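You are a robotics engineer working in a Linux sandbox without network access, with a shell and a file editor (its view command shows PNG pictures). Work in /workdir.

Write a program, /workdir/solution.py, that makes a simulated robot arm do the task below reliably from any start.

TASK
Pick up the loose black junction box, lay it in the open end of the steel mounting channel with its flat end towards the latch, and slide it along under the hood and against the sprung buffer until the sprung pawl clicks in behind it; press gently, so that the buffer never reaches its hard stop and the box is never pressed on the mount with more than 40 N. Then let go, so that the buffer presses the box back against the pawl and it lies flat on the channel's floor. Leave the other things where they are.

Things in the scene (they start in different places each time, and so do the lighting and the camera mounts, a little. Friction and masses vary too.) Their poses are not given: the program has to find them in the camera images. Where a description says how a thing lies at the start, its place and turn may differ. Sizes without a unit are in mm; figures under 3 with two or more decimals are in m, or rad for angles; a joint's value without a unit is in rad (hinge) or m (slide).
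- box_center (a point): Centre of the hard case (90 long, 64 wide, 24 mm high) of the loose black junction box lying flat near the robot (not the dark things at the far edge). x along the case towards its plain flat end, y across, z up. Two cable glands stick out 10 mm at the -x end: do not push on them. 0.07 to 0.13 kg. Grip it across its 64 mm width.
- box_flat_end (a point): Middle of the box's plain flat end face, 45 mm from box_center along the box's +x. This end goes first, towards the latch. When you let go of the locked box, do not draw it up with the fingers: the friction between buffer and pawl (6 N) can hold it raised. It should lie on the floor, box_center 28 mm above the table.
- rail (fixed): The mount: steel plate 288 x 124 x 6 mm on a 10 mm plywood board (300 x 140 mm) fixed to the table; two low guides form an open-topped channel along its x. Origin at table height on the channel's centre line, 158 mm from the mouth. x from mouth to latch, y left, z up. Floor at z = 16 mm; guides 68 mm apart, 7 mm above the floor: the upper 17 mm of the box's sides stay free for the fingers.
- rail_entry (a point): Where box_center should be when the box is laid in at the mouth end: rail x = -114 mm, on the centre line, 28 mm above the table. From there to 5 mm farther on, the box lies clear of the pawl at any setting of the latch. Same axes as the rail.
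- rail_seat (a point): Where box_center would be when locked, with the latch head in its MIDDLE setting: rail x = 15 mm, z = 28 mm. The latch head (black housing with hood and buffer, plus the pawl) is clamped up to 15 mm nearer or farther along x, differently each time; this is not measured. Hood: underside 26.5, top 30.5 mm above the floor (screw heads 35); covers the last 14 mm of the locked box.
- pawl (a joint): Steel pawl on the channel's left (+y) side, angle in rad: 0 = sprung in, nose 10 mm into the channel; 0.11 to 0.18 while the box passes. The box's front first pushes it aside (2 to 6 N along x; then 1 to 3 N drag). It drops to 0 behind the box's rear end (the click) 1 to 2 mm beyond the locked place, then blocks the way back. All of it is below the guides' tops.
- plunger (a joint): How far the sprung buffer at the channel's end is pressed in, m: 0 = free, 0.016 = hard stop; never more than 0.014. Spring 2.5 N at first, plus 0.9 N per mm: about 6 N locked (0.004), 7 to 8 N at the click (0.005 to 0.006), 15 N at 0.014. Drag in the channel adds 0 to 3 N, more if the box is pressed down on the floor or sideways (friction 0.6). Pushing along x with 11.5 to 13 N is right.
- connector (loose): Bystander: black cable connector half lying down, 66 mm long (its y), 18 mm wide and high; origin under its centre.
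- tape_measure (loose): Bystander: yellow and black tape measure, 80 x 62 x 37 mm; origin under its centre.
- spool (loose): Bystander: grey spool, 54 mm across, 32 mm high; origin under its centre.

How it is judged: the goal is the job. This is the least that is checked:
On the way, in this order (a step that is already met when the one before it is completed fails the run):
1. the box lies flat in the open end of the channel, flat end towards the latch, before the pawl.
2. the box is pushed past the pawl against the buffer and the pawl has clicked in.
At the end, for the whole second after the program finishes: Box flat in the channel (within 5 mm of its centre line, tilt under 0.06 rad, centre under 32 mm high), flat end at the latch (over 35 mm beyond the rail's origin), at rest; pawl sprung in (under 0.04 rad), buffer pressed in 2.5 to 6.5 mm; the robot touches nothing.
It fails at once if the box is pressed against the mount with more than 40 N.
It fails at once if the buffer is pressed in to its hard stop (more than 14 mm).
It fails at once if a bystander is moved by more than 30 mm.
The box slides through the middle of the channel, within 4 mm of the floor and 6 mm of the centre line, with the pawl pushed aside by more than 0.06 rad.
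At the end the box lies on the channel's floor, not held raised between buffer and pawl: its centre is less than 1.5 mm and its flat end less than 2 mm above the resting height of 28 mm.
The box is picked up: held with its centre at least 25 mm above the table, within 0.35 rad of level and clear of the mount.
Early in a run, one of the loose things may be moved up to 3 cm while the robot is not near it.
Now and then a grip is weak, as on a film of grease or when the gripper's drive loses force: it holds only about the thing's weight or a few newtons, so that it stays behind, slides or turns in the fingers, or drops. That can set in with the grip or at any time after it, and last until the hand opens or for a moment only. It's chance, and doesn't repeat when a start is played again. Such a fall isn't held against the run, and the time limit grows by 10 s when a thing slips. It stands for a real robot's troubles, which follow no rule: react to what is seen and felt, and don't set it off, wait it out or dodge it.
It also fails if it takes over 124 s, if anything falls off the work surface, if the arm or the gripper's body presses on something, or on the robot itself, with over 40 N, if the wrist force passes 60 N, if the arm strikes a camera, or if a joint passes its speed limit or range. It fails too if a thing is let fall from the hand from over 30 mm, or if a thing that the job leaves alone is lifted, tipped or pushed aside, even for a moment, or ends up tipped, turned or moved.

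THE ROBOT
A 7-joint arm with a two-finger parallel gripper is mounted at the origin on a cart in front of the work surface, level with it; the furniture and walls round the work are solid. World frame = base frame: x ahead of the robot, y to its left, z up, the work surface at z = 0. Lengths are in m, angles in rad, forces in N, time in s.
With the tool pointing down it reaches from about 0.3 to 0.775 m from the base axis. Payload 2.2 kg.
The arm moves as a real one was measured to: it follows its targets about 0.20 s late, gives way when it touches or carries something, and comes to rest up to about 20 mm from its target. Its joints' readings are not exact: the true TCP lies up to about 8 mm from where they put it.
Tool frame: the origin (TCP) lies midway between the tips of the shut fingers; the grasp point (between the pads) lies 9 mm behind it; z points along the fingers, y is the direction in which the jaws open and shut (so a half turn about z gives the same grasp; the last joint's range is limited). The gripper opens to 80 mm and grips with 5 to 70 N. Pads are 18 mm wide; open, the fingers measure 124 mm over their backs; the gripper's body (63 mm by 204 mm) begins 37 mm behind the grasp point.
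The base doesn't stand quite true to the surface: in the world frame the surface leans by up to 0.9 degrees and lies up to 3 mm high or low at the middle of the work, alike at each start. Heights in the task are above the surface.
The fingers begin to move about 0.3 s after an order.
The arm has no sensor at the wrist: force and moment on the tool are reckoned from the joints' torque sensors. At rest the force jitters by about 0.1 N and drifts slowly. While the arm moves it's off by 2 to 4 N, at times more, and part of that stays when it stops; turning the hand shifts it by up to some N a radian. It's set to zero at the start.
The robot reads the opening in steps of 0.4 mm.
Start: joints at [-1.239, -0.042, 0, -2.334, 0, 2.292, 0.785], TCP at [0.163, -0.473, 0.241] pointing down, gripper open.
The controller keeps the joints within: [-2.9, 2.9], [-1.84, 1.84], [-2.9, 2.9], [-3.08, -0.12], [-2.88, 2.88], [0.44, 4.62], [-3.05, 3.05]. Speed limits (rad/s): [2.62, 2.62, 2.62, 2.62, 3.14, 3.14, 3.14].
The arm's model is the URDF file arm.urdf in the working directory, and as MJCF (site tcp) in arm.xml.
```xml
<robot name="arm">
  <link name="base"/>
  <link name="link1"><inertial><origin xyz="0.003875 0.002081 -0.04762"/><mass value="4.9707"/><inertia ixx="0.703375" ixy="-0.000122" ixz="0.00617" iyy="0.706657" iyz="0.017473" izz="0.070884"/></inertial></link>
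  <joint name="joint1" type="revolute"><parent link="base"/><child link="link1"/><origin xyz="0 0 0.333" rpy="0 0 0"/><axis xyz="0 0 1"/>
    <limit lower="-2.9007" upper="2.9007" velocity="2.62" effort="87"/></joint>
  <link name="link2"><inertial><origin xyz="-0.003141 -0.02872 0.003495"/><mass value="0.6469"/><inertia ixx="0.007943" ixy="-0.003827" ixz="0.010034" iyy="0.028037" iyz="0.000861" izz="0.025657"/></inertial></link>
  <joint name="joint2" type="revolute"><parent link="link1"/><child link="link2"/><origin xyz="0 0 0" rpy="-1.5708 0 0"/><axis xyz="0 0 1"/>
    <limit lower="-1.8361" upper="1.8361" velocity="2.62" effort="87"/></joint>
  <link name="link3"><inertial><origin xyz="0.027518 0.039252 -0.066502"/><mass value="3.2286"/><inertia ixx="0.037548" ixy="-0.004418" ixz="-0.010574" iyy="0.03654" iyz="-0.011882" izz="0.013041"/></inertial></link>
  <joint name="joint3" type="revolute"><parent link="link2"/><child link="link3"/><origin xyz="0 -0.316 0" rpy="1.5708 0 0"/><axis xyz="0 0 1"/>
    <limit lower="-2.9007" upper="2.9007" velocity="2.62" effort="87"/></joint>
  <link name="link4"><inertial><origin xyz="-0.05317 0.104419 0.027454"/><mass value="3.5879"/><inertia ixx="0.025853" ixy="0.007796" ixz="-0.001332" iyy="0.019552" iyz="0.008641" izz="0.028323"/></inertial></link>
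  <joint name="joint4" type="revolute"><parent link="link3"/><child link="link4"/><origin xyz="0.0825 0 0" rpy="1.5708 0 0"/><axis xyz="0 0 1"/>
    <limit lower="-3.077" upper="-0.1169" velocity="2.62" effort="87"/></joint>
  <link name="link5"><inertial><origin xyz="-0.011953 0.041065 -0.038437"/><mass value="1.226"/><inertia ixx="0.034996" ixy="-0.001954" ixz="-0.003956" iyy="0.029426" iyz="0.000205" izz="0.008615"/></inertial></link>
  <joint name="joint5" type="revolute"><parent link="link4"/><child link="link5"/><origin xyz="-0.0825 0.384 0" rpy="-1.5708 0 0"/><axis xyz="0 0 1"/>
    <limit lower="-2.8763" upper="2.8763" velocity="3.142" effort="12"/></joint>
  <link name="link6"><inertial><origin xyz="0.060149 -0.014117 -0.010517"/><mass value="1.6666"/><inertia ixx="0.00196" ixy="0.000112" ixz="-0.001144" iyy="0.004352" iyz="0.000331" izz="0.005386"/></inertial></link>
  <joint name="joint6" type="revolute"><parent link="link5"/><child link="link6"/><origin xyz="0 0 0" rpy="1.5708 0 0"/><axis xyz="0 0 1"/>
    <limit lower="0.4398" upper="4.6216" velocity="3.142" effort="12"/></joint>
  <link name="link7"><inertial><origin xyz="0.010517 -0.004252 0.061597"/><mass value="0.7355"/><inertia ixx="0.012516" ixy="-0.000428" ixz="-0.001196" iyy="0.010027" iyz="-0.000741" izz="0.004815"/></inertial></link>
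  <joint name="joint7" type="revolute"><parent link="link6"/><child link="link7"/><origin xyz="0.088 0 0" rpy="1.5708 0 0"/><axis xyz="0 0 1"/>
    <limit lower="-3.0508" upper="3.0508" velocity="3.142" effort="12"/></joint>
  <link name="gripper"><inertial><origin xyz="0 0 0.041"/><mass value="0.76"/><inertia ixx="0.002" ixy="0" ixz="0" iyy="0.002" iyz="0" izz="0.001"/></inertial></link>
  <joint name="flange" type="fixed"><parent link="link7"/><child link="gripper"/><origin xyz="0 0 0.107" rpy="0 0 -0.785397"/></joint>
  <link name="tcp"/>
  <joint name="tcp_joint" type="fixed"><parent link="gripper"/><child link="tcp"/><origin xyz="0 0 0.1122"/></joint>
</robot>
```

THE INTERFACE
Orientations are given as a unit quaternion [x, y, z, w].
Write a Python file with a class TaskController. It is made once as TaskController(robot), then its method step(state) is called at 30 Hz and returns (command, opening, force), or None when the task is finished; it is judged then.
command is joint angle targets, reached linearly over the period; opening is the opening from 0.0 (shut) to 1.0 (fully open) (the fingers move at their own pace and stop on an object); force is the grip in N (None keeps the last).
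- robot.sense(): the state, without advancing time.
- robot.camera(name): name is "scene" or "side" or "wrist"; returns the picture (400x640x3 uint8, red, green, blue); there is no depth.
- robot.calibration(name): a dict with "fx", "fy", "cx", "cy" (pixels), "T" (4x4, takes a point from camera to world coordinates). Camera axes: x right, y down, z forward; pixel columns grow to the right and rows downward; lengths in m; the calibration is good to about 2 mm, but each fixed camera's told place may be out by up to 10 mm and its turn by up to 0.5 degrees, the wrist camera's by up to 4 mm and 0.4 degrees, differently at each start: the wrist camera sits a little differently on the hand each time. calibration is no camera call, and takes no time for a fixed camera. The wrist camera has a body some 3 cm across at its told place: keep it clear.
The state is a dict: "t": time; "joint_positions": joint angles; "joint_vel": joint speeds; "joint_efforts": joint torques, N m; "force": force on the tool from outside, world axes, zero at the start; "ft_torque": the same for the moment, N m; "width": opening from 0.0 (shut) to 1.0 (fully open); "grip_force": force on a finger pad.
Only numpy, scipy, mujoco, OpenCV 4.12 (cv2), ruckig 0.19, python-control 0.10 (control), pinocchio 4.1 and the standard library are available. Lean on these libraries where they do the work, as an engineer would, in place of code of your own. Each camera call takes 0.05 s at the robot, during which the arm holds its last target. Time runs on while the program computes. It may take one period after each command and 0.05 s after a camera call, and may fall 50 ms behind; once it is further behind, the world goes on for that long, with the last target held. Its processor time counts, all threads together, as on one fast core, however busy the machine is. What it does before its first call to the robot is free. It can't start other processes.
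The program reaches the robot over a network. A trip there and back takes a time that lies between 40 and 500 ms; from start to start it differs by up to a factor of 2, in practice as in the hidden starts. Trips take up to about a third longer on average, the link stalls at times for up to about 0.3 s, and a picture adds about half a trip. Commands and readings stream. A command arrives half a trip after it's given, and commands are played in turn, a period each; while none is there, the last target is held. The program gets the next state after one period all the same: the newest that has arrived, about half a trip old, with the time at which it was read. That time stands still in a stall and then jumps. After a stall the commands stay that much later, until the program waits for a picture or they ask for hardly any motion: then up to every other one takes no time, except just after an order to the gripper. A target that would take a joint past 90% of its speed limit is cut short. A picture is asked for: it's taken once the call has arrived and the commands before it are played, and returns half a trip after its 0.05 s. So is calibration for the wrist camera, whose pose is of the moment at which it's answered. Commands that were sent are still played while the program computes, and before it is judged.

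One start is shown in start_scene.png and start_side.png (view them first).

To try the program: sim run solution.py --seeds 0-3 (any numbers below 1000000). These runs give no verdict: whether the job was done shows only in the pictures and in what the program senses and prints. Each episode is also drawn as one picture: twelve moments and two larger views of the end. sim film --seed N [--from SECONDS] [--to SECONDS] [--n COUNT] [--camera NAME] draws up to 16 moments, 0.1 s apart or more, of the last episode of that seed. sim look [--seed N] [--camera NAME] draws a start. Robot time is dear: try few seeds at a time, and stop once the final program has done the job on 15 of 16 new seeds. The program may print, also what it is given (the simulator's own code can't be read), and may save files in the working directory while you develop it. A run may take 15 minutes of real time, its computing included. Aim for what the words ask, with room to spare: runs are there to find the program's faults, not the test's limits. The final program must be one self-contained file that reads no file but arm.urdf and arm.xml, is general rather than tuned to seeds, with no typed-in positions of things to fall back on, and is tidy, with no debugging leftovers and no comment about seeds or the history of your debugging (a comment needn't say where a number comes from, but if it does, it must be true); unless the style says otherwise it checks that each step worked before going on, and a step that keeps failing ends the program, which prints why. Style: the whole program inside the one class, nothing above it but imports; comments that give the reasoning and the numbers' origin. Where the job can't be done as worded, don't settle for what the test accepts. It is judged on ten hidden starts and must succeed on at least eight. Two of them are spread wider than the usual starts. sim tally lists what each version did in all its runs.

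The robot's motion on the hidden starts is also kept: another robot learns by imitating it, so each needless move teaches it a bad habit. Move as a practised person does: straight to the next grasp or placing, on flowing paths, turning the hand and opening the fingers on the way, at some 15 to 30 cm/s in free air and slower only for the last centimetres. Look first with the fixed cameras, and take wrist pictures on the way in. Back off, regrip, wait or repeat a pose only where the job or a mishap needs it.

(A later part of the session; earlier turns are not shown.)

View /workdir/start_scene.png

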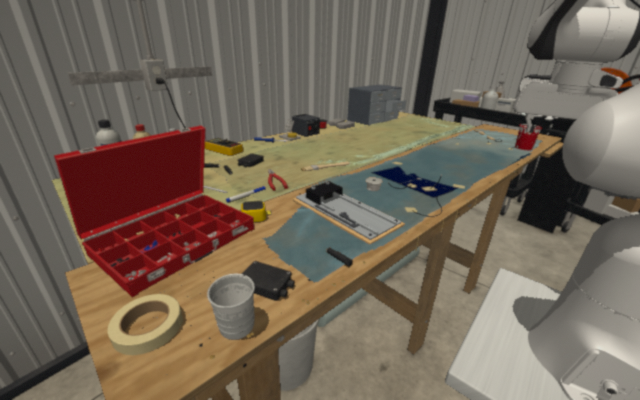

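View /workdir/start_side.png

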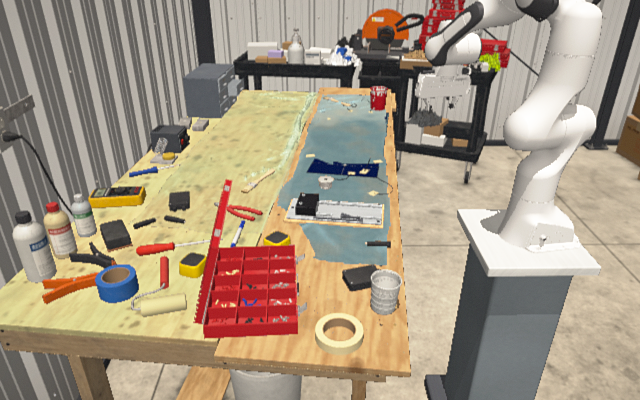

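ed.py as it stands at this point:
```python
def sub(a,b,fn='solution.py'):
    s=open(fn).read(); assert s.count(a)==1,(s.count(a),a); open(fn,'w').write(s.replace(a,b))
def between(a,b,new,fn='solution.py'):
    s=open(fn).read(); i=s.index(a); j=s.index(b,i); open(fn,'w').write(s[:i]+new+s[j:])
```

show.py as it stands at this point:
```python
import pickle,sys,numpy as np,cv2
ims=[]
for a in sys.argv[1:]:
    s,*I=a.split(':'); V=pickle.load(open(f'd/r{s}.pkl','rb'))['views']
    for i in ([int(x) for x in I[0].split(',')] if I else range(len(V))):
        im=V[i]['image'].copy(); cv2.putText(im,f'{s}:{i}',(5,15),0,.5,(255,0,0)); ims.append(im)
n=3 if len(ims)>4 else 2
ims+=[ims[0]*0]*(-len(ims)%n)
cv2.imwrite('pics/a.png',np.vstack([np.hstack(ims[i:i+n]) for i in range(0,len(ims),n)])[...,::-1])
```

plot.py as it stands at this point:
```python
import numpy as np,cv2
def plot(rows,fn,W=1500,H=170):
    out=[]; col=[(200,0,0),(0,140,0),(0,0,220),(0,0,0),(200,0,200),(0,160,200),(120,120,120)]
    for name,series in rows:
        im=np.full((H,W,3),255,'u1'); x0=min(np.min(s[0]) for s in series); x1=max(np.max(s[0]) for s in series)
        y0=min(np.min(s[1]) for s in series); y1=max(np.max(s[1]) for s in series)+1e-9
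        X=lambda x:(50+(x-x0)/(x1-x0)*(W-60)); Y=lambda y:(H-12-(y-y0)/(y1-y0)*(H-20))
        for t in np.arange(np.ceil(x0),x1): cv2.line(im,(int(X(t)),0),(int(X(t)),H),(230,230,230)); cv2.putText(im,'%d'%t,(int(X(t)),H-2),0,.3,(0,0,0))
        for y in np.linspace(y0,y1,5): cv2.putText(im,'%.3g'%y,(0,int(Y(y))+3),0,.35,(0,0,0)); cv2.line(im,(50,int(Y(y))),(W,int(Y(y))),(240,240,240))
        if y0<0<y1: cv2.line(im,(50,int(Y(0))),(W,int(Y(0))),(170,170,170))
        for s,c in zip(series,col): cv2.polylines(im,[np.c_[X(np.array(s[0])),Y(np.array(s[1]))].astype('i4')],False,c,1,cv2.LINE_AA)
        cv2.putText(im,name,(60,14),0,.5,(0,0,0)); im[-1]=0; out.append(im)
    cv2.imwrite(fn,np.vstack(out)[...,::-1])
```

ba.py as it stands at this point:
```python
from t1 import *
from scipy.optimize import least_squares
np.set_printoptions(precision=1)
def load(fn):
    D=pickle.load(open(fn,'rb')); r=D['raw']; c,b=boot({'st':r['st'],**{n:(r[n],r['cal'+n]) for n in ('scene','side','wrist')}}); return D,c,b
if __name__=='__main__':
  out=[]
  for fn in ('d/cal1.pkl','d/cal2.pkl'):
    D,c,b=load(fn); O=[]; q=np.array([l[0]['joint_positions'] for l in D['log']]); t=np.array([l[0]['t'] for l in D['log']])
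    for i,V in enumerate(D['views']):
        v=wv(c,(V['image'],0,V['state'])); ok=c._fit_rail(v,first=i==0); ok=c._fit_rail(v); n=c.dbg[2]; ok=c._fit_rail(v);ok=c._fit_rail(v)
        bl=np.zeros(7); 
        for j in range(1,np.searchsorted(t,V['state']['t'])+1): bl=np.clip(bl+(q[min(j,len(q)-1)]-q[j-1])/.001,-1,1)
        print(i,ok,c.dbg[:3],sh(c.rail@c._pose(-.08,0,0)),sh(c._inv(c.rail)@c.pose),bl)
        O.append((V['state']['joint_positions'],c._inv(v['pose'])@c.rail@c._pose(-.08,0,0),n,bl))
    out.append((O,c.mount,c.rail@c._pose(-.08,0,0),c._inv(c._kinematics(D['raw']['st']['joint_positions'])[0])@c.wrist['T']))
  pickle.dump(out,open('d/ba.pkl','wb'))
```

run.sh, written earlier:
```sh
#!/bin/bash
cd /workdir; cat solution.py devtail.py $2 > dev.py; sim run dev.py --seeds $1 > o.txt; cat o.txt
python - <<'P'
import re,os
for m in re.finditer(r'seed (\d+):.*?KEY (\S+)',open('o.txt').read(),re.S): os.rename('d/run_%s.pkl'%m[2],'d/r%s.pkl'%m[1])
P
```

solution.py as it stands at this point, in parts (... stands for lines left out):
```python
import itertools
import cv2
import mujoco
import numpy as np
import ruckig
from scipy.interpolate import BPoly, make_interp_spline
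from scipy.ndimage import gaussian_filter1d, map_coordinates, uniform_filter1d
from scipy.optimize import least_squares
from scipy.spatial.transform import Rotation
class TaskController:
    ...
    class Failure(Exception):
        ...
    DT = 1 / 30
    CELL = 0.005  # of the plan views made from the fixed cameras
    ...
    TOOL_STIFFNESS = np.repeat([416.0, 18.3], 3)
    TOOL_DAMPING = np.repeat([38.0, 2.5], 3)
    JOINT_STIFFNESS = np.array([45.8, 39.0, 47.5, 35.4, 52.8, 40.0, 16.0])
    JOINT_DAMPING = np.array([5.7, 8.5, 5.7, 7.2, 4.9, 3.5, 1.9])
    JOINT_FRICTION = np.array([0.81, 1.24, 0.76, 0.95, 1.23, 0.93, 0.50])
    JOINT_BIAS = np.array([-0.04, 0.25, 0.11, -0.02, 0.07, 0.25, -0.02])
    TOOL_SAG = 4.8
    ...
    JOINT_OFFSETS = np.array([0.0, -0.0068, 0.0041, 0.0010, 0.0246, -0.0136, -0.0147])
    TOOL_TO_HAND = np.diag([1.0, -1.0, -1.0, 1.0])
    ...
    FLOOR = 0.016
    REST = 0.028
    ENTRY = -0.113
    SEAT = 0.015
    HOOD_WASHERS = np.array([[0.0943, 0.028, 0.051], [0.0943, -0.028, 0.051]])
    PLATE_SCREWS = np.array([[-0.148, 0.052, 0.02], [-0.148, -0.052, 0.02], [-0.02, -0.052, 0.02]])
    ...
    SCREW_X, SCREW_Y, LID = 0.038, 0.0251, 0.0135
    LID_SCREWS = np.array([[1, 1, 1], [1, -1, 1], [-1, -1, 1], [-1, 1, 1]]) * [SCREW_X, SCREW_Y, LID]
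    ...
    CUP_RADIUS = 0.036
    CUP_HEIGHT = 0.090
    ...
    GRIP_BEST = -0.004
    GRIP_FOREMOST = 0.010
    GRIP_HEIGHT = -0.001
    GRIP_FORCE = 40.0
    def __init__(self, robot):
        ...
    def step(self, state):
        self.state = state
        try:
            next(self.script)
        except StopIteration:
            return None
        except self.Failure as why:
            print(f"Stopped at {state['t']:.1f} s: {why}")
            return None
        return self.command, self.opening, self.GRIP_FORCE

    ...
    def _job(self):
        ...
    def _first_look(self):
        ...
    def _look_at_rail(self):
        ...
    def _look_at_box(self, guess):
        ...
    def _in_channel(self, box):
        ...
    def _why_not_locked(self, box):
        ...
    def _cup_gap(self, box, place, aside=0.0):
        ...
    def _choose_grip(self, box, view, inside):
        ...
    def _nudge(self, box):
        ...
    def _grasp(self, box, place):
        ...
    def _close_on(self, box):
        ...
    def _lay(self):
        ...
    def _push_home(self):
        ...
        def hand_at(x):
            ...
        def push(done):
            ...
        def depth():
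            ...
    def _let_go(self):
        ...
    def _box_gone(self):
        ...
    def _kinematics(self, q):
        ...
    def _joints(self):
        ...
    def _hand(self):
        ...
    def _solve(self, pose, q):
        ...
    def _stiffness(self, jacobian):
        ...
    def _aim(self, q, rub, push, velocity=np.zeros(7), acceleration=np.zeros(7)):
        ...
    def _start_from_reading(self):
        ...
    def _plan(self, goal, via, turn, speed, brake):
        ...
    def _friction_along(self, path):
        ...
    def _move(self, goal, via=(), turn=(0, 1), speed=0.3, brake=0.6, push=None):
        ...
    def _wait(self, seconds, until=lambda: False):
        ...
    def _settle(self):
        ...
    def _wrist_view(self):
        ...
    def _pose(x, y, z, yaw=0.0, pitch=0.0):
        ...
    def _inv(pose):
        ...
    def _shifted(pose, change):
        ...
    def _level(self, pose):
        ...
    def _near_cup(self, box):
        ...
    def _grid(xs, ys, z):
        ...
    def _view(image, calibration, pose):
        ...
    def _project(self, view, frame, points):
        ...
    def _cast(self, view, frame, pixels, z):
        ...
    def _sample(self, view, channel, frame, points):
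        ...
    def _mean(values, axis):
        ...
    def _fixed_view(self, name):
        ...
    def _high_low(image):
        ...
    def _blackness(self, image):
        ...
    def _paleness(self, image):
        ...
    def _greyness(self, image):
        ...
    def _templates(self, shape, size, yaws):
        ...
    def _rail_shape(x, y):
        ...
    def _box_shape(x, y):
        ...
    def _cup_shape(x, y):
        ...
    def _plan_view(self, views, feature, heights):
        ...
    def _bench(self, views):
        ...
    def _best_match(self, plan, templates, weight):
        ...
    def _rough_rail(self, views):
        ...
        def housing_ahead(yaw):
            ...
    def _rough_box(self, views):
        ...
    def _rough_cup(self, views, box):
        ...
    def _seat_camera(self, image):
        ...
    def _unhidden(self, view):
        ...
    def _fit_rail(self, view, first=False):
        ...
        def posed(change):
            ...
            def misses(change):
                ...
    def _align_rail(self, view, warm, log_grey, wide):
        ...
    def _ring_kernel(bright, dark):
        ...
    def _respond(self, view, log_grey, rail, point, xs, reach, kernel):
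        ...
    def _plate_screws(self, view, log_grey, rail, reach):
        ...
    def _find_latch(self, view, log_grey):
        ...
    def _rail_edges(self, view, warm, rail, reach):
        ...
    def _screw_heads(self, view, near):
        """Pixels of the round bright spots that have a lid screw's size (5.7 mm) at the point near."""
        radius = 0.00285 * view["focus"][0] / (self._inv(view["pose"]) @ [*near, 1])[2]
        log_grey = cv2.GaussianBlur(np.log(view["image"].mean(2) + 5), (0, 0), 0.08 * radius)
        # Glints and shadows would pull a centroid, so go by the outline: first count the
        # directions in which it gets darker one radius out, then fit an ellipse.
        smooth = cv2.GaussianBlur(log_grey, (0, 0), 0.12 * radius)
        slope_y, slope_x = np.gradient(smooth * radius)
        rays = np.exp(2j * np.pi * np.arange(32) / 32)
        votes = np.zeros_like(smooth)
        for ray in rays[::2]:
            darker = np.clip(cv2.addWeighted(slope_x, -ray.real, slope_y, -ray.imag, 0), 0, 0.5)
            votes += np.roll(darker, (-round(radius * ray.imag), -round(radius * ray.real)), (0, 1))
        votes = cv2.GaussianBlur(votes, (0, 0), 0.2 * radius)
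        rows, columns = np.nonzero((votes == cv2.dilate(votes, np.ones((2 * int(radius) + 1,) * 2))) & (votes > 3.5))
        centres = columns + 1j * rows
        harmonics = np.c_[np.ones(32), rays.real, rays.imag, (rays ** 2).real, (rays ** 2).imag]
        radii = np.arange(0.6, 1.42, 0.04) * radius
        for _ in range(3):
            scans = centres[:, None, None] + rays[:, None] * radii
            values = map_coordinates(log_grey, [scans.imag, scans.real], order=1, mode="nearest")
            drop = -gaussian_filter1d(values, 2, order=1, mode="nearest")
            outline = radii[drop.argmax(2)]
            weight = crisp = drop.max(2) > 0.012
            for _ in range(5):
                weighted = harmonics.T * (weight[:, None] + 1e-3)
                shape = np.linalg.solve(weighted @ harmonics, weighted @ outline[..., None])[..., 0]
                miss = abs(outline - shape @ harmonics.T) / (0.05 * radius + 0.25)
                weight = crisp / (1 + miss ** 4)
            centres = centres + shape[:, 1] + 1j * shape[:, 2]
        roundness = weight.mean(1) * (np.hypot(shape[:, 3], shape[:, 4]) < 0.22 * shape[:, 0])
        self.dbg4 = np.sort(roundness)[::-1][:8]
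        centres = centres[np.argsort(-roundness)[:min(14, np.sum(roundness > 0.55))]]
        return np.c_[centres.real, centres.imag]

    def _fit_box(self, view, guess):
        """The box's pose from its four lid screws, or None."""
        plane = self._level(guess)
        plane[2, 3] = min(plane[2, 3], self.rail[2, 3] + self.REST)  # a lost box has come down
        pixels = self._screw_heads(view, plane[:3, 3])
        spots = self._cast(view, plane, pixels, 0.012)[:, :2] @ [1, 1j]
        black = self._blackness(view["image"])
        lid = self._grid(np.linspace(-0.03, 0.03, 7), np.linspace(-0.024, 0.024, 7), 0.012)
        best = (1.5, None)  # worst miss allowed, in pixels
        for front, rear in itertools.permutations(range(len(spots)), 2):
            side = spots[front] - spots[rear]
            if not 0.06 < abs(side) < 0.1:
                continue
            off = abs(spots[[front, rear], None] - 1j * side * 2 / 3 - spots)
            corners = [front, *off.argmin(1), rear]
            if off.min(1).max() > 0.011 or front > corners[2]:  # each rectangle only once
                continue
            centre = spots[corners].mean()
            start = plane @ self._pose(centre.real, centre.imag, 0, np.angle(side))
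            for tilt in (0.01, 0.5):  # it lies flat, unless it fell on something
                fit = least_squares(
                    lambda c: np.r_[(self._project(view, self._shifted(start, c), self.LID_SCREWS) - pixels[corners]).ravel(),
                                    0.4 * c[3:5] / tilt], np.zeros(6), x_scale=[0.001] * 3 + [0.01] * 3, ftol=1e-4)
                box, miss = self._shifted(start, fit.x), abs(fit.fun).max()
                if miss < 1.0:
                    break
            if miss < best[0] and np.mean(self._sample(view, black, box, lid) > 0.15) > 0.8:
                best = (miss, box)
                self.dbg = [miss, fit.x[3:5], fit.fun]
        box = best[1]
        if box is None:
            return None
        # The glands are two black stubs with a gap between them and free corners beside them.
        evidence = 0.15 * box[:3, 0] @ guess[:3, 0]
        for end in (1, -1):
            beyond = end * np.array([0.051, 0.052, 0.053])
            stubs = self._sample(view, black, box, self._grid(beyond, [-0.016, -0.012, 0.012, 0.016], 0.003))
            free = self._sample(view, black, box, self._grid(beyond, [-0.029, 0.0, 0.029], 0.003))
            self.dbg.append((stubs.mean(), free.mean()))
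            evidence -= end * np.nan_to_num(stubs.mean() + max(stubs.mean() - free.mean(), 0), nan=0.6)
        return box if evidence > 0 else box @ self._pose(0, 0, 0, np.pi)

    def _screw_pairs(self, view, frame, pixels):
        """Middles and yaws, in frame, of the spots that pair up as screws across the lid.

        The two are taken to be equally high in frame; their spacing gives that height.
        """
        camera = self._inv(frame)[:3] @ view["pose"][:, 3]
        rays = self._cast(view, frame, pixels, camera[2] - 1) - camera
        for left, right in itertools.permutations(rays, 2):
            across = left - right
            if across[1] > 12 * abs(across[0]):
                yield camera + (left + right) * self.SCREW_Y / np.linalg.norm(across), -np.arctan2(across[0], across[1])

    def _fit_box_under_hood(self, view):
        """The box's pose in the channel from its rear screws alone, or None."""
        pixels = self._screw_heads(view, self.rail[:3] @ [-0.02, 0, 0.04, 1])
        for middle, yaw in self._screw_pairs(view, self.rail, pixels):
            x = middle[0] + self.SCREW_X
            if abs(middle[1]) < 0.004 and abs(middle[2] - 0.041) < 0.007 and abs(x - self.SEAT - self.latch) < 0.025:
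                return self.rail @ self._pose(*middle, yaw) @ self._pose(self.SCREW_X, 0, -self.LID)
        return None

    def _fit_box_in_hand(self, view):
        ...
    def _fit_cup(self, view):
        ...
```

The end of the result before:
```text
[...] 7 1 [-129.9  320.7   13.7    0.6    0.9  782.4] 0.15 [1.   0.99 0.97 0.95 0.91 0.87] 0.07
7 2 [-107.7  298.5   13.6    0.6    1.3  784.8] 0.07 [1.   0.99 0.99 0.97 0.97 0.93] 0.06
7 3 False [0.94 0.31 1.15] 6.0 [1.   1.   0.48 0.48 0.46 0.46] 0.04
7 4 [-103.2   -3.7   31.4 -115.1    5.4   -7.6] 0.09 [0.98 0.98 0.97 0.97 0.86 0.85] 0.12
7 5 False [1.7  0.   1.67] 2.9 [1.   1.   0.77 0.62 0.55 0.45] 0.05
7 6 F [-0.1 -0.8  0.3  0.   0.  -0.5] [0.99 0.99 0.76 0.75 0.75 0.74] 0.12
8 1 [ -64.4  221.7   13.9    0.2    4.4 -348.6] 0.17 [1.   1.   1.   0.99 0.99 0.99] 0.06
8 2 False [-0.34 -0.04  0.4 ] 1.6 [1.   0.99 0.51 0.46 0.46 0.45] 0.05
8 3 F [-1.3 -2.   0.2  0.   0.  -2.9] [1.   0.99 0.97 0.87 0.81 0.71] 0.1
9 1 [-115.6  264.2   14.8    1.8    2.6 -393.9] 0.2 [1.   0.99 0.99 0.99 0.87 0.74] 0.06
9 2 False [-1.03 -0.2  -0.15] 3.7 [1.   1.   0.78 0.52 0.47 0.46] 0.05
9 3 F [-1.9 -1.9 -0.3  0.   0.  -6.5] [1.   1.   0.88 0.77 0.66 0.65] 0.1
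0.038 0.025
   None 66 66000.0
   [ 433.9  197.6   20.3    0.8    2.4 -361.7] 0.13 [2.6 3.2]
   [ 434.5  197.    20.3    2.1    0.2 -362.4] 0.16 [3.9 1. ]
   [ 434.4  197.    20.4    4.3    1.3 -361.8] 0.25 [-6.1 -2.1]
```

```bash
cd /workdir; python - <<'E'
from ed import *
sub('roundness > 0.55','roundness > 0.7')
sub('''        lid = self._grid(np.linspace(-0.03, 0.03, 7), np.linspace(-0.024, 0.024, 7), 0.012)
''','')
sub('np.mean(self._sample(view, black, box, lid) > 0.15) > 0.8','self._lid_is_black(view, black, box)')
sub('''    def _screw_pairs''','''    def _lid_is_black(self, view, black, box):
        lid = self._sample(view, black, box, self._grid(np.linspace(-0.03, 0.03, 7), np.linspace(-0.024, 0.024, 7), self.LID))
        return np.sum(lid > 0.15) > 0.8 * np.isfinite(lid).sum()

    def _screw_pairs''')
between('            x = middle[0] + self.SCREW_X','        return None\n\n    def _fit_box_in_hand','''            box = self.rail @ self._pose(*middle, yaw) @ self._pose(self.SCREW_X, 0, -self.LID)
            off_seat = self._inv(self.rail)[:3] @ box[:, 3] - [self.SEAT + self.latch, 0, self.REST]
            if np.all(abs(off_seat) < [0.025, 0.004, 0.007]) and self._lid_is_black(view, self._blackness(view["image"]), box):
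                return box
''')
E
./run.sh 20-25 | grep -v 'pic err\|rough\|printed\|KEY\|drawn\|box None' | sed 's/dtype=float32//; s/array//g; s/np.float32//'
```

```text
seed 20: ran (25.55 s, 0.28 s of it while the program computed)
  peaks (forces smoothed over 0.04 s; joint_speed as a share of its limit): {'wrist_N': 9.3, 'joint_speed': 0.23}
    5.48   rail True [ 522.9 -221.6    4.5   -1.4    2.1  -88.2] latch -3.3 [88, 88, 3] [ 0.17 -0.06  0.24  0.2   0.39 -0.12] [(0.9255759)]
    8.80   box [501.2 158.   17.7   3.1   5.3 430.1] (([-168.1,  376.1,   13.6,    3.2,    2.8,  518.4]), 'miss 0.17', ([0.23, 0.15, 0.57, 0.06], ))
    8.80   cup [450.21 318.11] [  5.38   1.04  37.   -10.    18.  ]
    8.80   grip -0.003999999999999976 gap 0.028838596131211
    11.50 closed None w 0.790 40.0 [ 5.1  0.6  1.4 -0.5 -2.7  1.3] F [-4.33 -5.13  1.48]
    14.53   inhand slip False [ 0.45 -0.04  0.32] 3.4 [ 5.5 -0.2  1.8 -0.  -2.7  3.4]
    14.53   rail True [ 522.9 -221.8    3.9   -1.4    3.2  -88. ] latch -3.3 [33, 33, 0] [] []
    16.52 settled err [-1.3  0.8  0.7  1.   3.2  0.9] F [-3.26 -2.66  2.76] M [-0.18  0.34 -0.18] w 0.790
    19.87 settled err [-0.9 -2.2  0.8 -2.9  3.5 -1.1] F [-12.2   -4.01   0.75] M [-0.29  2.14 -0.25] w 0.790
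    24.01   rail True [ 523.  -221.4    4.    -1.4    4.   -88.8] latch -3.3 [86, 86, 3] [ 0.12 -0.19  0.01  0.21  0.26  0.01] []
    24.01   FINAL [ 0.1 -2.   0.2  0.   0.  -3. ]
    The box is locked and lies flat.
seed 21: ran (29.89 s, 0.31 s of it while the program computed)
  peaks (forces smoothed over 0.04 s; joint_speed as a share of its limit): {'wrist_N': 9.37, 'joint_speed': 0.24}
    4.58   rail True [ 550.1 -189.     3.8   -2.    -1.4 -262. ] latch 3.7 [88, 88, 3] [ 0.09  0.17  0.22  0.11  0.17 -0.26] [(0.8605618)]
    7.36   box [598.5 118.3  17.7   0.8   2.2 174. ] (([-145.8,  309.3,   14.6,    3.2,    2.6,  436. ]), 'miss 0.14', ([0.95, 0.03, 0.  , 0.  ], ))
    7.36   grip -0.003999999999999976 gap 0.10777236389449016
    9.83 closed None w 0.790 40.0 [ 5.3  0.6  0.9  0.  -2.6 -0.3] F [0.12 1.14 0.95]
    12.46   inhand slip False [-0.31  0.18  0.19] 4.0 [ 5.   0.   1.1 -0.  -2.6  4. ]
    12.46   rail True [ 550.4 -188.1    4.    -2.    -1.7 -261. ] latch 3.7 [31, 31, 0] [] []
    14.27 settled err [-1.5  0.3  0.8  0.6  3.6 -1.2] F [0.32 0.69 3.2 ] M [ 0.05  0.36 -0.2 ] w 0.790
    The box came down on a guide: lifting it again.
    15.93   inhand slip False [-0.    0.02  0.02] 0.0 [ 5.   0.   1.2 -0.  -2.6  4. ]
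    15.93   rail True [ 550.4 -188.1    3.9   -2.    -2.  -260.7] latch 3.7 [32, 32, 0] [] []
    17.82 settled err [-1.5  1.   0.9 -0.4  3.7  2.6] F [-0.58  1.95  2.49] M [-0.16  0.27 -0.32] w 0.790
    The box came down on a guide: lifting it again.
    19.48   inhand slip False [ 0.01 -0.    0.01] 0.1 [ 5.   0.   1.2 -0.  -2.6  4.1]
    19.48   rail True [ 550.4 -188.1    3.9   -2.    -2.3 -260.7] latch 3.7 [38, 38, 0] [] []
    21.31 settled err [-1.5  0.6  0.9  0.2  3.7  1.5] F [-0.34  2.25  3.79] M [-0.01  0.42 -0.38] w 0.790
    24.69 settled err [-2.  -2.4  0.1 -2.7  6.3 -0.7] F [-10.48  -0.49   0.35] M [0.19 1.85 0.01] w 0.790
    28.40   rail True [ 550.  -188.5    3.5   -2.    -2.3 -260.8] latch 3.7 [86, 86, 3] [-0.44  0.31  0.05 -0.19 -0.13 -0.05] []
    28.40   FINAL [ 0.  -2.   0.5  0.   0.  -4.2]
    The box is locked and lies flat.
seed 22: ran (23.77 s, 0.29 s of it while the program computed)
  peaks (forces smoothed over 0.04 s; joint_speed as a share of its limit): {'wrist_N': 10.33, 'joint_speed': 0.38}
    5.36   rail True [ 484.  -132.4    3.4    0.1   -1.5  -33.5] latch -1.3 [88, 88, 3] [-0.02  0.04  0.13  0.08  0.1  -0.08] [(1.0041329)]
    7.95   box [ 554.3   84.    17.7    1.5   -0.8 -431.5] (([ -49.9,  218.7,   14.2,    0.8,    0.6, -398. ]), 'miss 0.19', ([ nan,  nan, 0.93, 0.02], ))
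    7.95   grip -0.003999999999999976 gap 0.13258770239404272
    10.53 closed None w 0.790 40.0 [ 5.   0.7  1.2  1.5 -2.6 -0.6] F [ 1.56 -0.94  1.05]
    13.09   inhand slip False [-0.51  0.1  -0.37] 4.7 [ 4.5 -0.1  0.9 -0.  -2.6  4.7]
    13.09   rail True [ 484.  -131.9    4.     0.2   -4.6  -32.5] latch -1.3 [39, 39, 0] [] []
    15.05 settled err [-1.   0.1  0.6  0.8  2.4 -1.3] F [-0.48 -1.39  3.3 ] M [-0.09  0.01 -0.22] w 0.790
    18.34 settled err [-2.1 -2.3  0.1  2.   7.7 -2. ] F [-9.24 -2.17  1.14] M [-0.39  2.01 -0.13] w 0.790
    22.25   rail True [ 483.4 -132.1    3.4    0.2   -3.6  -33.1] latch -1.3 [86, 86, 3] [ 0.15 -0.01 -0.17 -0.23  0.09  0.13] []
    22.25   FINAL [-0.3 -1.9  0.3  0.   0.  -6.7]
    The box is locked and lies flat.
seed 23: ran (22.85 s, 0.28 s of it while the program computed)
  peaks (forces smoothed over 0.04 s; joint_speed as a share of its limit): {'wrist_N': 9.52, 'joint_speed': 0.25}
    4.54   rail True [ 449.3 -205.1    5.1    1.2    0.6 -254.9] latch 3.9 [85, 85, 3] [-0.17  0.25 -0.08 -0.07 -0.03 -0.12] [(1.0602486)]
    7.38   box [492.5  39.1  17.4   3.1   5.   83.5] (([-132.8,  247.1,   12. ,    1.8,    4.8,  338.4]), 'miss 0.19', ([0.01, 0.01, 0.61, 0.01], ))
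    7.38   grip -0.003999999999999976 gap 0.13510429554339923
    9.84 closed None w 0.790 40.0 [ 4.9  0.8  1.7 -0.5 -2.9  2.8] F [-4.7   3.91  0.56]
    12.32   inhand slip False [0.15 0.21 0.14] 2.7 [ 5.   0.1  1.8 -0.  -2.9  2.7]
    12.32   rail True [ 449.3 -204.8    4.5    1.3    1.5 -256.2] latch 3.9 [32, 32, 0] [] []
    14.25 settled err [-1.2  0.1  0.6  0.6  3.3  0.5] F [-4.62  2.27  3.31] M [0.06 0.06 0.74] w 0.790
    17.55 settled err [-0.5 -1.   0.5 -1.2  5.3  1.1] F [-13.54   1.34   0.45] M [0.02 1.92 0.74] w 0.790
    21.34   rail True [ 449.3 -205.     4.6    1.3    2.8 -254.4] latch 3.9 [83, 83, 3] [ 0.    0.36 -0.31 -0.1   0.15 -0.12] []
    21.34   FINAL [ 0.4 -1.7 -0.  -0.   0.  -3.3]
    The box is locked and lies flat.
seed 24: ran (21.99 s, 0.22 s of it while the program computed)
  peaks (forces smoothed over 0.04 s; joint_speed as a share of its limit): {'wrist_N': 10.27, 'joint_speed': 0.24}
    4.67   rail True [ 479.5 -130.     3.9    0.9   -2.8  -94. ] latch 1.7 [88, 88, 3] [-0.15  0.04  0.04  0.24  0.1  -0.23] [(0.9018258)]
    7.14   box [537.7  76.2  17.3   5.3  -0.7  56.2] (([-74.4, 210.8,  13.1,   4.8,   2.3, 150.2]), 'miss 0.21', ([0.07, 0.06, 1.09, 0.04], ))
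    7.14   grip -0.003999999999999976 gap 0.10899994826365253
    9.55 closed None w 0.790 40.0 [ 5.   1.2  1.2 -0.  -2.9  1.8] F [-0.04 -1.61  1.46]
    11.83   inhand slip False [-0.44  0.34  0.26] 4.6 [ 4.5  0.2  1.5 -0.  -2.9  4.6]
    11.83   rail True [ 479.5 -130.2    4.2    1.    -3.2  -93.2] latch 1.7 [35, 35, 0] [] []
    13.67 settled err [-1.2  0.1  0.6  1.2  3.1 -2.3] F [-0.86 -1.78  3.15] M [-0.06  0.27  0.28] w 0.790
    16.84 settled err [-2.  -2.4  0.1  2.5  7.8 -2.6] F [-11.17  -3.34   0.94] M [-0.26  2.19  0.3 ] w 0.790
    20.47   rail True [ 479.  -130.     3.7    1.    -3.6  -93.6] latch 1.7 [85, 85, 3] [-0.65 -0.01 -0.1  -0.07 -0.03  0.05] []
    20.47   FINAL [ 0.1 -2.1  0.3  0.   0.  -3.7]
    The box is locked and lies flat.
seed 25: ran (28.79 s, 0.24 s of it while the program computed)
  peaks (forces smoothed over 0.04 s; joint_speed as a share of its limit): {'wrist_N': 10.21, 'joint_speed': 0.25}
    5.57   rail True [ 487.   -70.4    4.2    1.9   -1.1 -148.4] latch -15.2 [88, 88, 3] [-0.27 -0.02  0.07  0.29  0.04 -0.18] [(1.1175436)]
    10.41   box [ 566.4  178.2   18.     2.2   -0.1 -142.9] (([-71.2, 257.6,  13.2,   0.3,   1.1,   5.5]), 'miss 0.16', ([0.  , 0.  , 0.96, 0.02], ))
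    12.54   box [ 565.9  177.6   18.3    3.4    0.9 -142.4] (([-71.7, 257. ,  13.5,   1.5,   2. ,   6. ]), 'miss 0.16', ([0.  , 0.  , 1.12, 0.1 ], ))
    12.54   cup [445. 310.] [ 0.14  0.   17.   21.   24.  ]
    12.54   grip -0.003999999999999976 gap 0.06763856773199595
    15.22 closed None w 0.790 40.0 [ 4.4  2.2  1.1  0.8 -2.8  3.4] F [-1.39  0.6   1.88]
    17.95   inhand slip False [-0.69  0.15  0.02] 8.3 [ 3.7 -0.2  1.1 -0.  -2.8  8.3]
    17.95   rail True [ 486.9  -70.9    4.3    2.    -1.4 -150.2] latch -15.2 [38, 38, 0] [] []
    19.96 settled err [-1.  -0.1  0.7  0.6  2.8 -2.3] F [-2.37  0.81  4.22] M [-0.29 -0.05 -0.12] w 0.790
    23.20 settled err [-1.8 -2.5  0.4 -2.7  8.9  0.3] F [-11.45   0.4    2.1 ] M [-0.03  1.96 -0.02] w 0.790
    27.24   rail True [ 486.7  -70.7    4.     2.1   -1.6 -149.4] latch -15.2 [86, 86, 3] [-0.2  -0.16 -0.06  0.34 -0.11 -0.08] []
    27.24   FINAL [-0.3 -2.   0.3  0.   0.  -5.5]
    The box is locked and lies flat.
6 run
```

```bash
cd /workdir; grep 'rough\|^seed.*ran' o.txt | cut -c1-90; python show.py 25:0,1,2,3; python - <<'E'
import pickle,numpy as np
from plot import plot
rows=[]
for s in (21,25,22):
    L=pickle.load(open(f'd/r{s}.pkl','rb'))['log']; t=np.array([l[0]['t'] for l in L]); F=np.array([l[0]['force'] for l in L])
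    rows.append((f'{s} F',[(t,F[:,i]) for i in range(3)]+[(t,[np.linalg.norm(l[3]) for l in L])]))
    rows.append(('z ref mm, grip',[(t,[min(l[2][2,3]*1e3,70) for l in L]),(t,[l[0]['grip_force'] for l in L]),(t,[l[0]['width']*80 for l in L])]))
plot(rows,'pics/p.png',H=190)
E
```

View /workdir/pics/a.png

View /workdir/pics/p.png

```text
seed 20: ran (25.55 s, 0.28 s of it while the program computed)
    0.00 rough [ 630.  -250.  -130.9] [505.  175.  523.6] [0.46 0.3 ] [0.43 0.79 0.66] mou
seed 21: ran (29.89 s, 0.31 s of it while the program computed)
    0.00 rough [ 645.  -220.  -261.8] [570.  145.  130.9] [0.45 0.32] [0.38 0.79 0.59] mou
seed 22: ran (23.77 s, 0.29 s of it while the program computed)
    0.00 rough [ 570. -125.    0.] [ 520.   105.  -392.7] [0.45 0.32] [0.3  0.57 0.66] mou
seed 23: ran (22.85 s, 0.28 s of it while the program computed)
    0.00 rough [ 555.  -220.  -261.8] [470.   60.  130.9] [0.46 0.31] [0.38 0.69 0.66] mou
seed 24: ran (21.99 s, 0.22 s of it while the program computed)
    0.00 rough [ 585.  -140.  -130.9] [540.  105.  130.9] [0.46 0.32] [0.49 0.84 0.64] mou
seed 25: ran (28.79 s, 0.24 s of it while the program computed)
    0.00 rough [ 565.   -80.  -130.9] [ 530.   190.  -130.9] [0.45 0.31] [0.33 0.78 0.66]
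```

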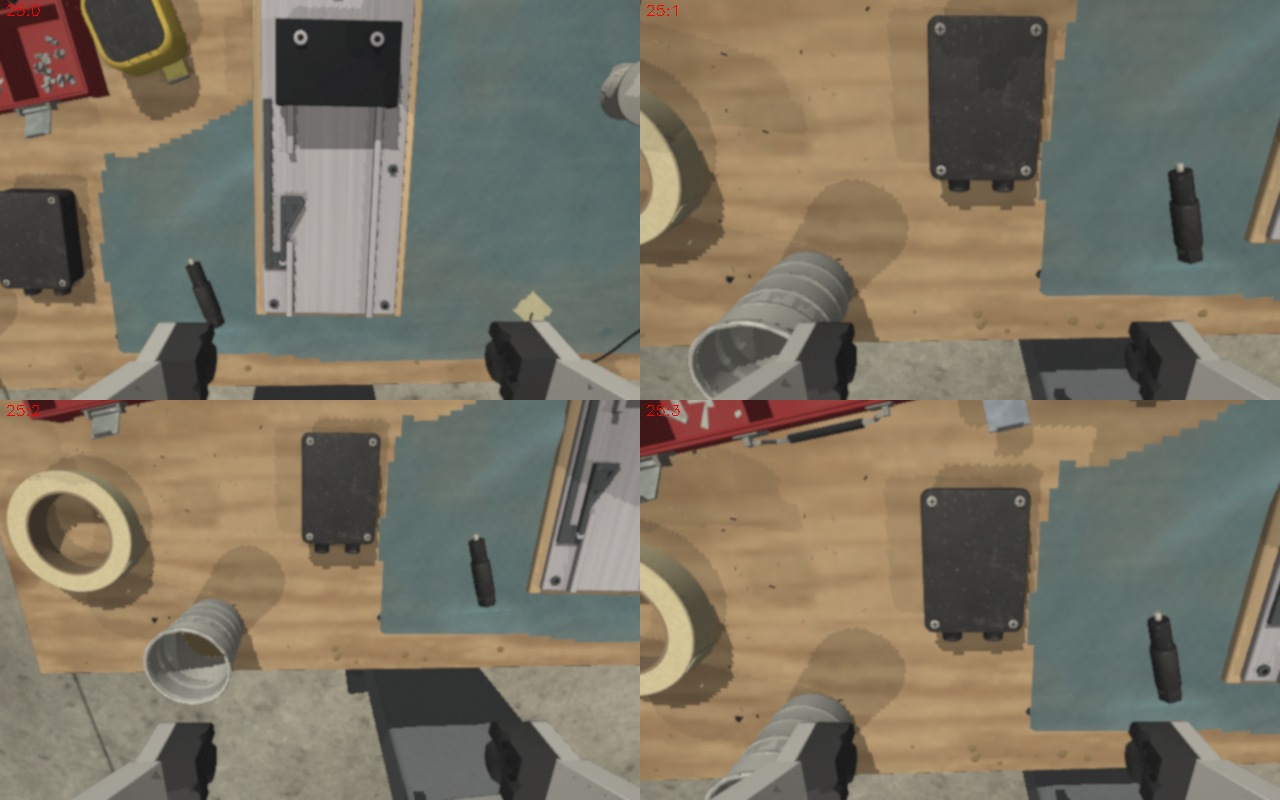

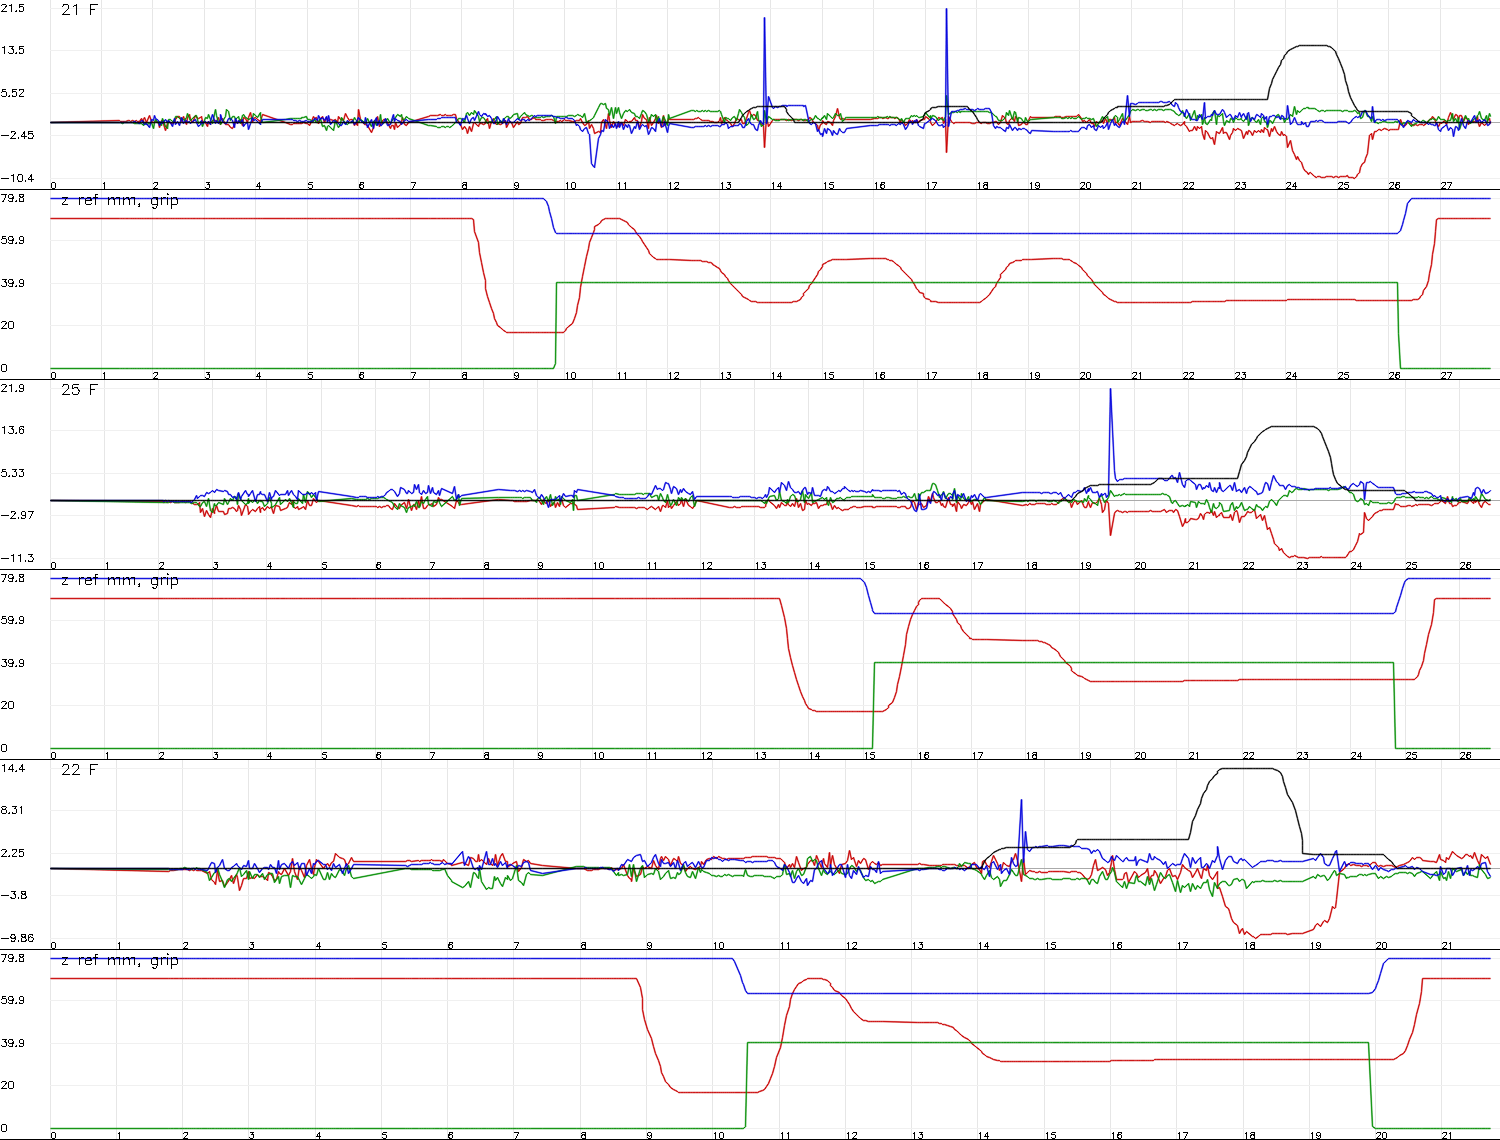

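```bash
cd /workdir; cat > t7.py <<'E'
from ba import *
np.set_printoptions(precision=2)
D,c,b=load('d/r25.pkl'); V=D['views'][1]; c.rail=V['rail']; v=wv(c,(V['image'],0,V['state']))
print(c._screw_heads(v,b[:3,3]),c.dbg4); print(c._fit_box(v,b),c.dbg)
L=pickle.load(open('d/r21.pkl','rb'))['log']
for l in L:
    s=l[0]
    if 10.1<s['t']<10.9: print(round(s['t'],3),s['force'],sh(c._kinematics(s['joint_positions']+c.JOINT_OFFSETS)[0])[:3],s['ft_torque'])
E
python t7.py; sim film --seed 21 --from 10 --to 10.8 --n 6 --camera side
```

```text
[[300.57 169.67]
 [395.8   28.72]
 [385.27 170.28]
 [539.93 167.62]
 [143.75 333.99]] [1.   1.   0.99 0.77 0.71 0.69 0.65 0.64]
None [np.float32(0.3256775), np.float32(0.77801055), np.float32(0.65869194)]
10.15 [0.25 1.25 0.75] [593.4 116.8  16.8] [-0.01  0.2  -0.25]
10.183 [0.25 1.17 0.3 ] [593.4 116.8  16.8] [ 0.    0.22 -0.23]
10.217 [ 0.43  1.24 -0.58] [593.5 116.8  16.9] [-0.04  0.13 -0.25]
10.25 [ 0.39  1.4  -0.4 ] [593.5 116.8  16.9] [-0.05  0.15 -0.27]
10.275 [ 0.34  1.32 -0.85] [593.5 116.8  16.9] [-0.05  0.18 -0.26]
10.308 [ 0.74  1.35 -1.31] [593.6 116.8  17. ] [-0.1   0.15 -0.31]
10.35 [-0.05  0.96 -1.62] [593.8 116.8  17.5] [-0.07 -0.   -0.19]
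10.383 [-0.5   1.58 -1.08] [594.1 116.8  18.2] [-0.07  0.09 -0.24]
10.417 [-0.34 -0.07 -0.93] [594.6 116.8  19.1] [0.11 0.08 0.04]
10.45 [ 0.35  0.2  -2.05] [595.1 116.8  20.4] [ 0.01 -0.   -0.06]
10.475 [-1.06  0.34 -2.27] [595.5 116.8  21.6] [-0.03 -0.21  0.02]
10.508 [-0.4   0.6  -7.79] [595.7 116.7  23.6] [-0.19  0.12  0.03]
10.55 [-1.04  0.98 -8.34] [594.1 116.2  25.3] [-0.26  0.72 -0.16]
10.575 [-2.1   1.35 -8.44] [592.9 115.7  26.3] [-0.19  0.71 -0.09]
10.575 [-2.1   1.35 -8.44] [592.9 115.7  26.3] [-0.19  0.71 -0.09]
10.65 [-1.65  2.79 -2.96] [591.2 113.6  31.4] [-0.03  0.06 -0.21]
10.683 [-1.9   3.57 -2.19] [591.7 111.7  35.7] [-0.01  0.11 -0.24]
10.717 [-0.05  3.51 -1.48] [592.1 108.6  40.7] [ 0.13  0.16 -0.27]
10.75 [ 0.6   3.43 -1.67] [592.5 104.1  45.9] [ 0.08 -0.09 -0.26]
10.783 [-0.34  3.59  0.54] [592.8  98.3  51. ] [ 0.14  0.05 -0.24]
10.808 [-1.22  2.62  0.3 ] [593.   93.3  54.5] [-0.04 -0.17 -0.19]
10.842 [1.71 2.41 0.06] [593.   86.1  58.5] [-0.1   0.09 -0.42]
10.875 [ 0.38  1.3  -1.07] [592.4  78.7  61.8] [-0.1  -0.25 -0.14]
picture: /workdir/pics/part_0_21.png
```

View /workdir/pics/part_0_21.png

```bash
cd /workdir; python show.py 21:0,1
```

View /workdir/pics/a.png

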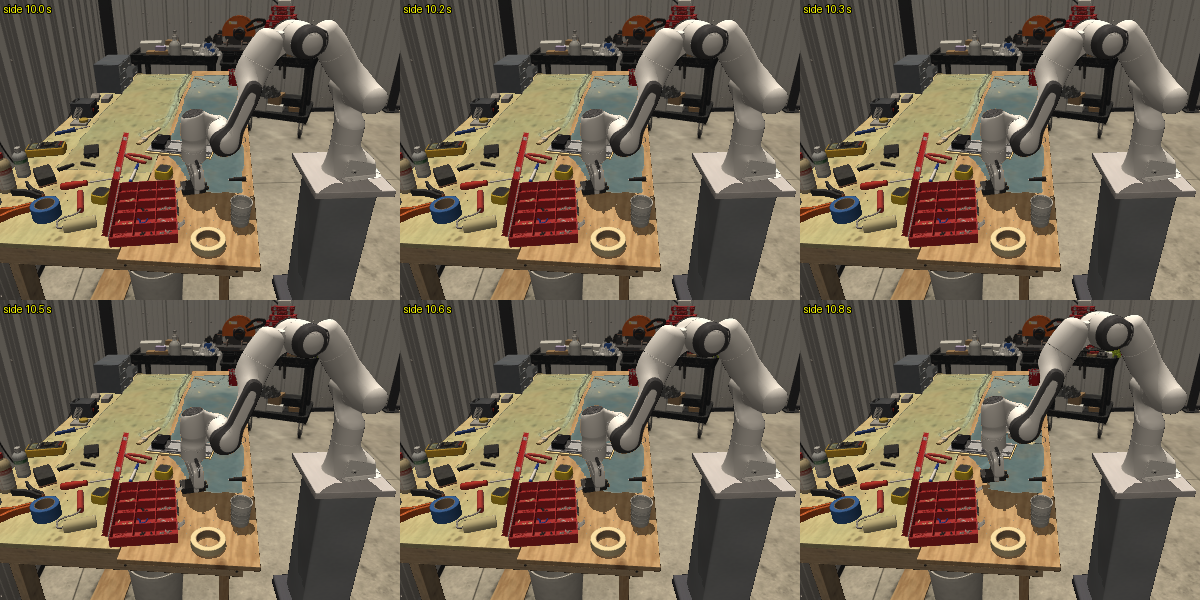

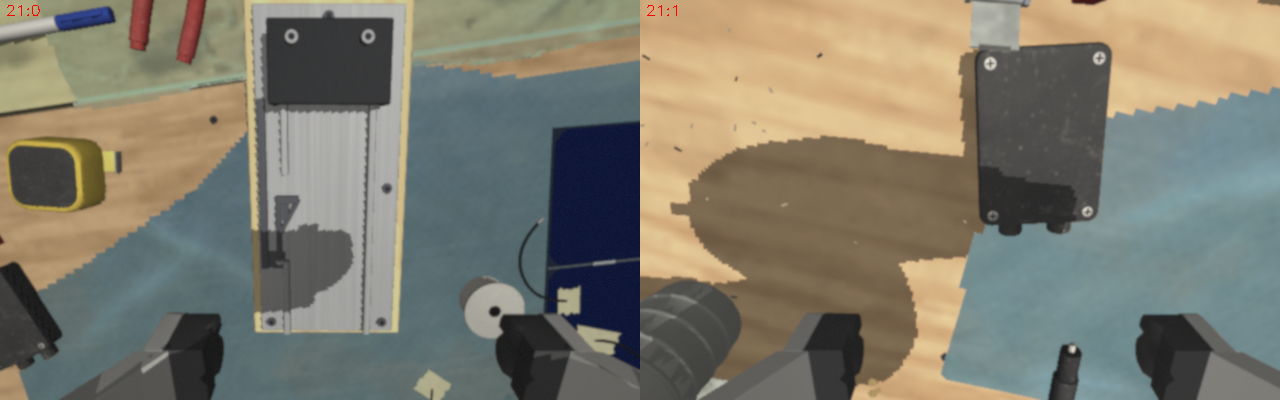

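```bash
cd /workdir; sed -i 's/        self.dbg4 = np.sort/        self.dbg5 = (centres, shape, weight, columns + 1j * rows, votes, radius)\n&/' solution.py; cat >> t7.py <<'E'
ce,shp,w,c0,votes,r=c.dbg5; i=np.argmin(abs(c0-(300+29j))); print(r,c0[i],ce[i],shp[i],w[i],votes[20:38:2,292:310:2]); print(V['image'][20:40,290:311].mean(2).astype(int))
E
python t7.py | tail -36
```

```text
10.683 [-1.9   3.57 -2.19] [591.7 111.7  35.7] [-0.01  0.11 -0.24]
10.717 [-0.05  3.51 -1.48] [592.1 108.6  40.7] [ 0.13  0.16 -0.27]
10.75 [ 0.6   3.43 -1.67] [592.5 104.1  45.9] [ 0.08 -0.09 -0.26]
10.783 [-0.34  3.59  0.54] [592.8  98.3  51. ] [ 0.14  0.05 -0.24]
10.808 [-1.22  2.62  0.3 ] [593.   93.3  54.5] [-0.04 -0.17 -0.19]
10.842 [1.71 2.41 0.06] [593.   86.1  58.5] [-0.1   0.09 -0.42]
10.875 [ 0.38  1.3  -1.07] [592.4  78.7  61.8] [-0.1  -0.25 -0.14]
4.472281617057111 (299+25j) (299.2461321391607+24.770976756624385j) [ 3.68  0.04 -0.09  0.65 -0.09] [0.11 0.02 0.01 0.   0.   1.   1.   1.   1.   1.   0.99 0.97 0.   0.01 0.02 0.34 0.77 1.   0.99 0.88 0.95 0.98 0.98 0.89 0.89 0.97 1.   0.96 0.52 0.79 0.99 1.  ] [[0.05 0.21 0.4  0.77 0.84 0.28 0.07 0.02 0.03]
 [0.05 0.68 1.87 2.73 2.74 1.68 0.78 0.16 0.04]
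 [0.16 1.79 3.8  4.85 4.86 3.58 2.28 0.68 0.07]
 [0.33 2.34 4.03 4.93 5.   4.17 2.72 1.17 0.14]
 [0.54 2.7  4.02 4.5  4.61 4.17 2.83 1.33 0.18]
 [0.49 2.33 3.65 4.51 4.68 4.15 2.58 1.15 0.16]
 [0.26 1.59 2.92 3.69 4.09 3.41 2.31 0.95 0.19]
 [0.17 0.77 1.86 2.15 2.35 2.04 1.45 0.58 0.25]
 [0.23 0.42 0.49 0.52 0.59 0.47 0.29 0.29 0.21]]
[[ 69  60  61  60  60  63  67  69  68  65  62  60  58  59  58  57  58  58  59  60  60]
 [ 60  59  60  60  59  62  67  71  74  71  67  63  60  58  58  58  59  59  58  57  60]
 [ 59  57  59  57  59  62  72  84  93  95  90  82  75  66  59  59  59  58  58  60  58]
 [ 57  59  61  59  58  68  88 109 122 124 118 112  99  80  67  61  58  59  57  60  60]
 [ 55  57  59  59  62  82 110 130 138 132 128 128 120 103  80  65  60  60  58  59  60]
 [ 56  58  62  61  72 100 128 142 138 123 117 128 130 118  97  74  61  60  58  58  58]
 [ 58  59  62  65  84 116 139 146 137 113 106 121 128 125 109  84  64  59  59  57  59]
 [ 57  60  60  67  90 121 136 137 126 101  92 107 119 120 111  89  67  58  57  57  58]
 [ 58  59  59  67  90 114 121 115 103  84  76  88  98 108 108  88  68  58  58  57  59]
 [ 57  59  62  66  84 108 114 107  95  77  70  80  93 102 104  88  67  61  58  59  58]
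 [ 58  59  61  64  79 104 114 116 107  87  80  95 105 108 103  85  65  59  58  60  60]
 [ 60  58  61  62  73  96 114 121 117  99  94 106 114 111  99  78  64  61  58  58  58]
 [ 59  59  59  62  67  83 102 116 118 108 103 109 110 104  87  68  62  59  61  62  59]
 [ 59  61  60  61  62  70  83 100 109 108 105 104  99  88  73  63  61  58  59  59  59]
 [ 59  59  59  61  61  62  68  78  89  93  91  87  79  71  62  61  60  60  60  60  60]
 [ 58  58  60  60  59  58  60  63  68  73  72  69  65  62  60  61  60  60  59  59  58]
 [ 60  61  59  60  60  58  59  58  58  60  58  57  58  58  58  60  59  60  59  59  59]
 [ 60  58  61  61  61  59  57  57  57  51  51  52  56  58  59  59  59  60  59  59  60]
 [ 60  60  61  62  62  61  58  58  57  54  52  53  55  56  56  59  60  58  60  58  59]
 [ 60  61  62  63  61  61  59  58  57  56  55  55  57  57  57  59  59  59  58  58  58]]
```

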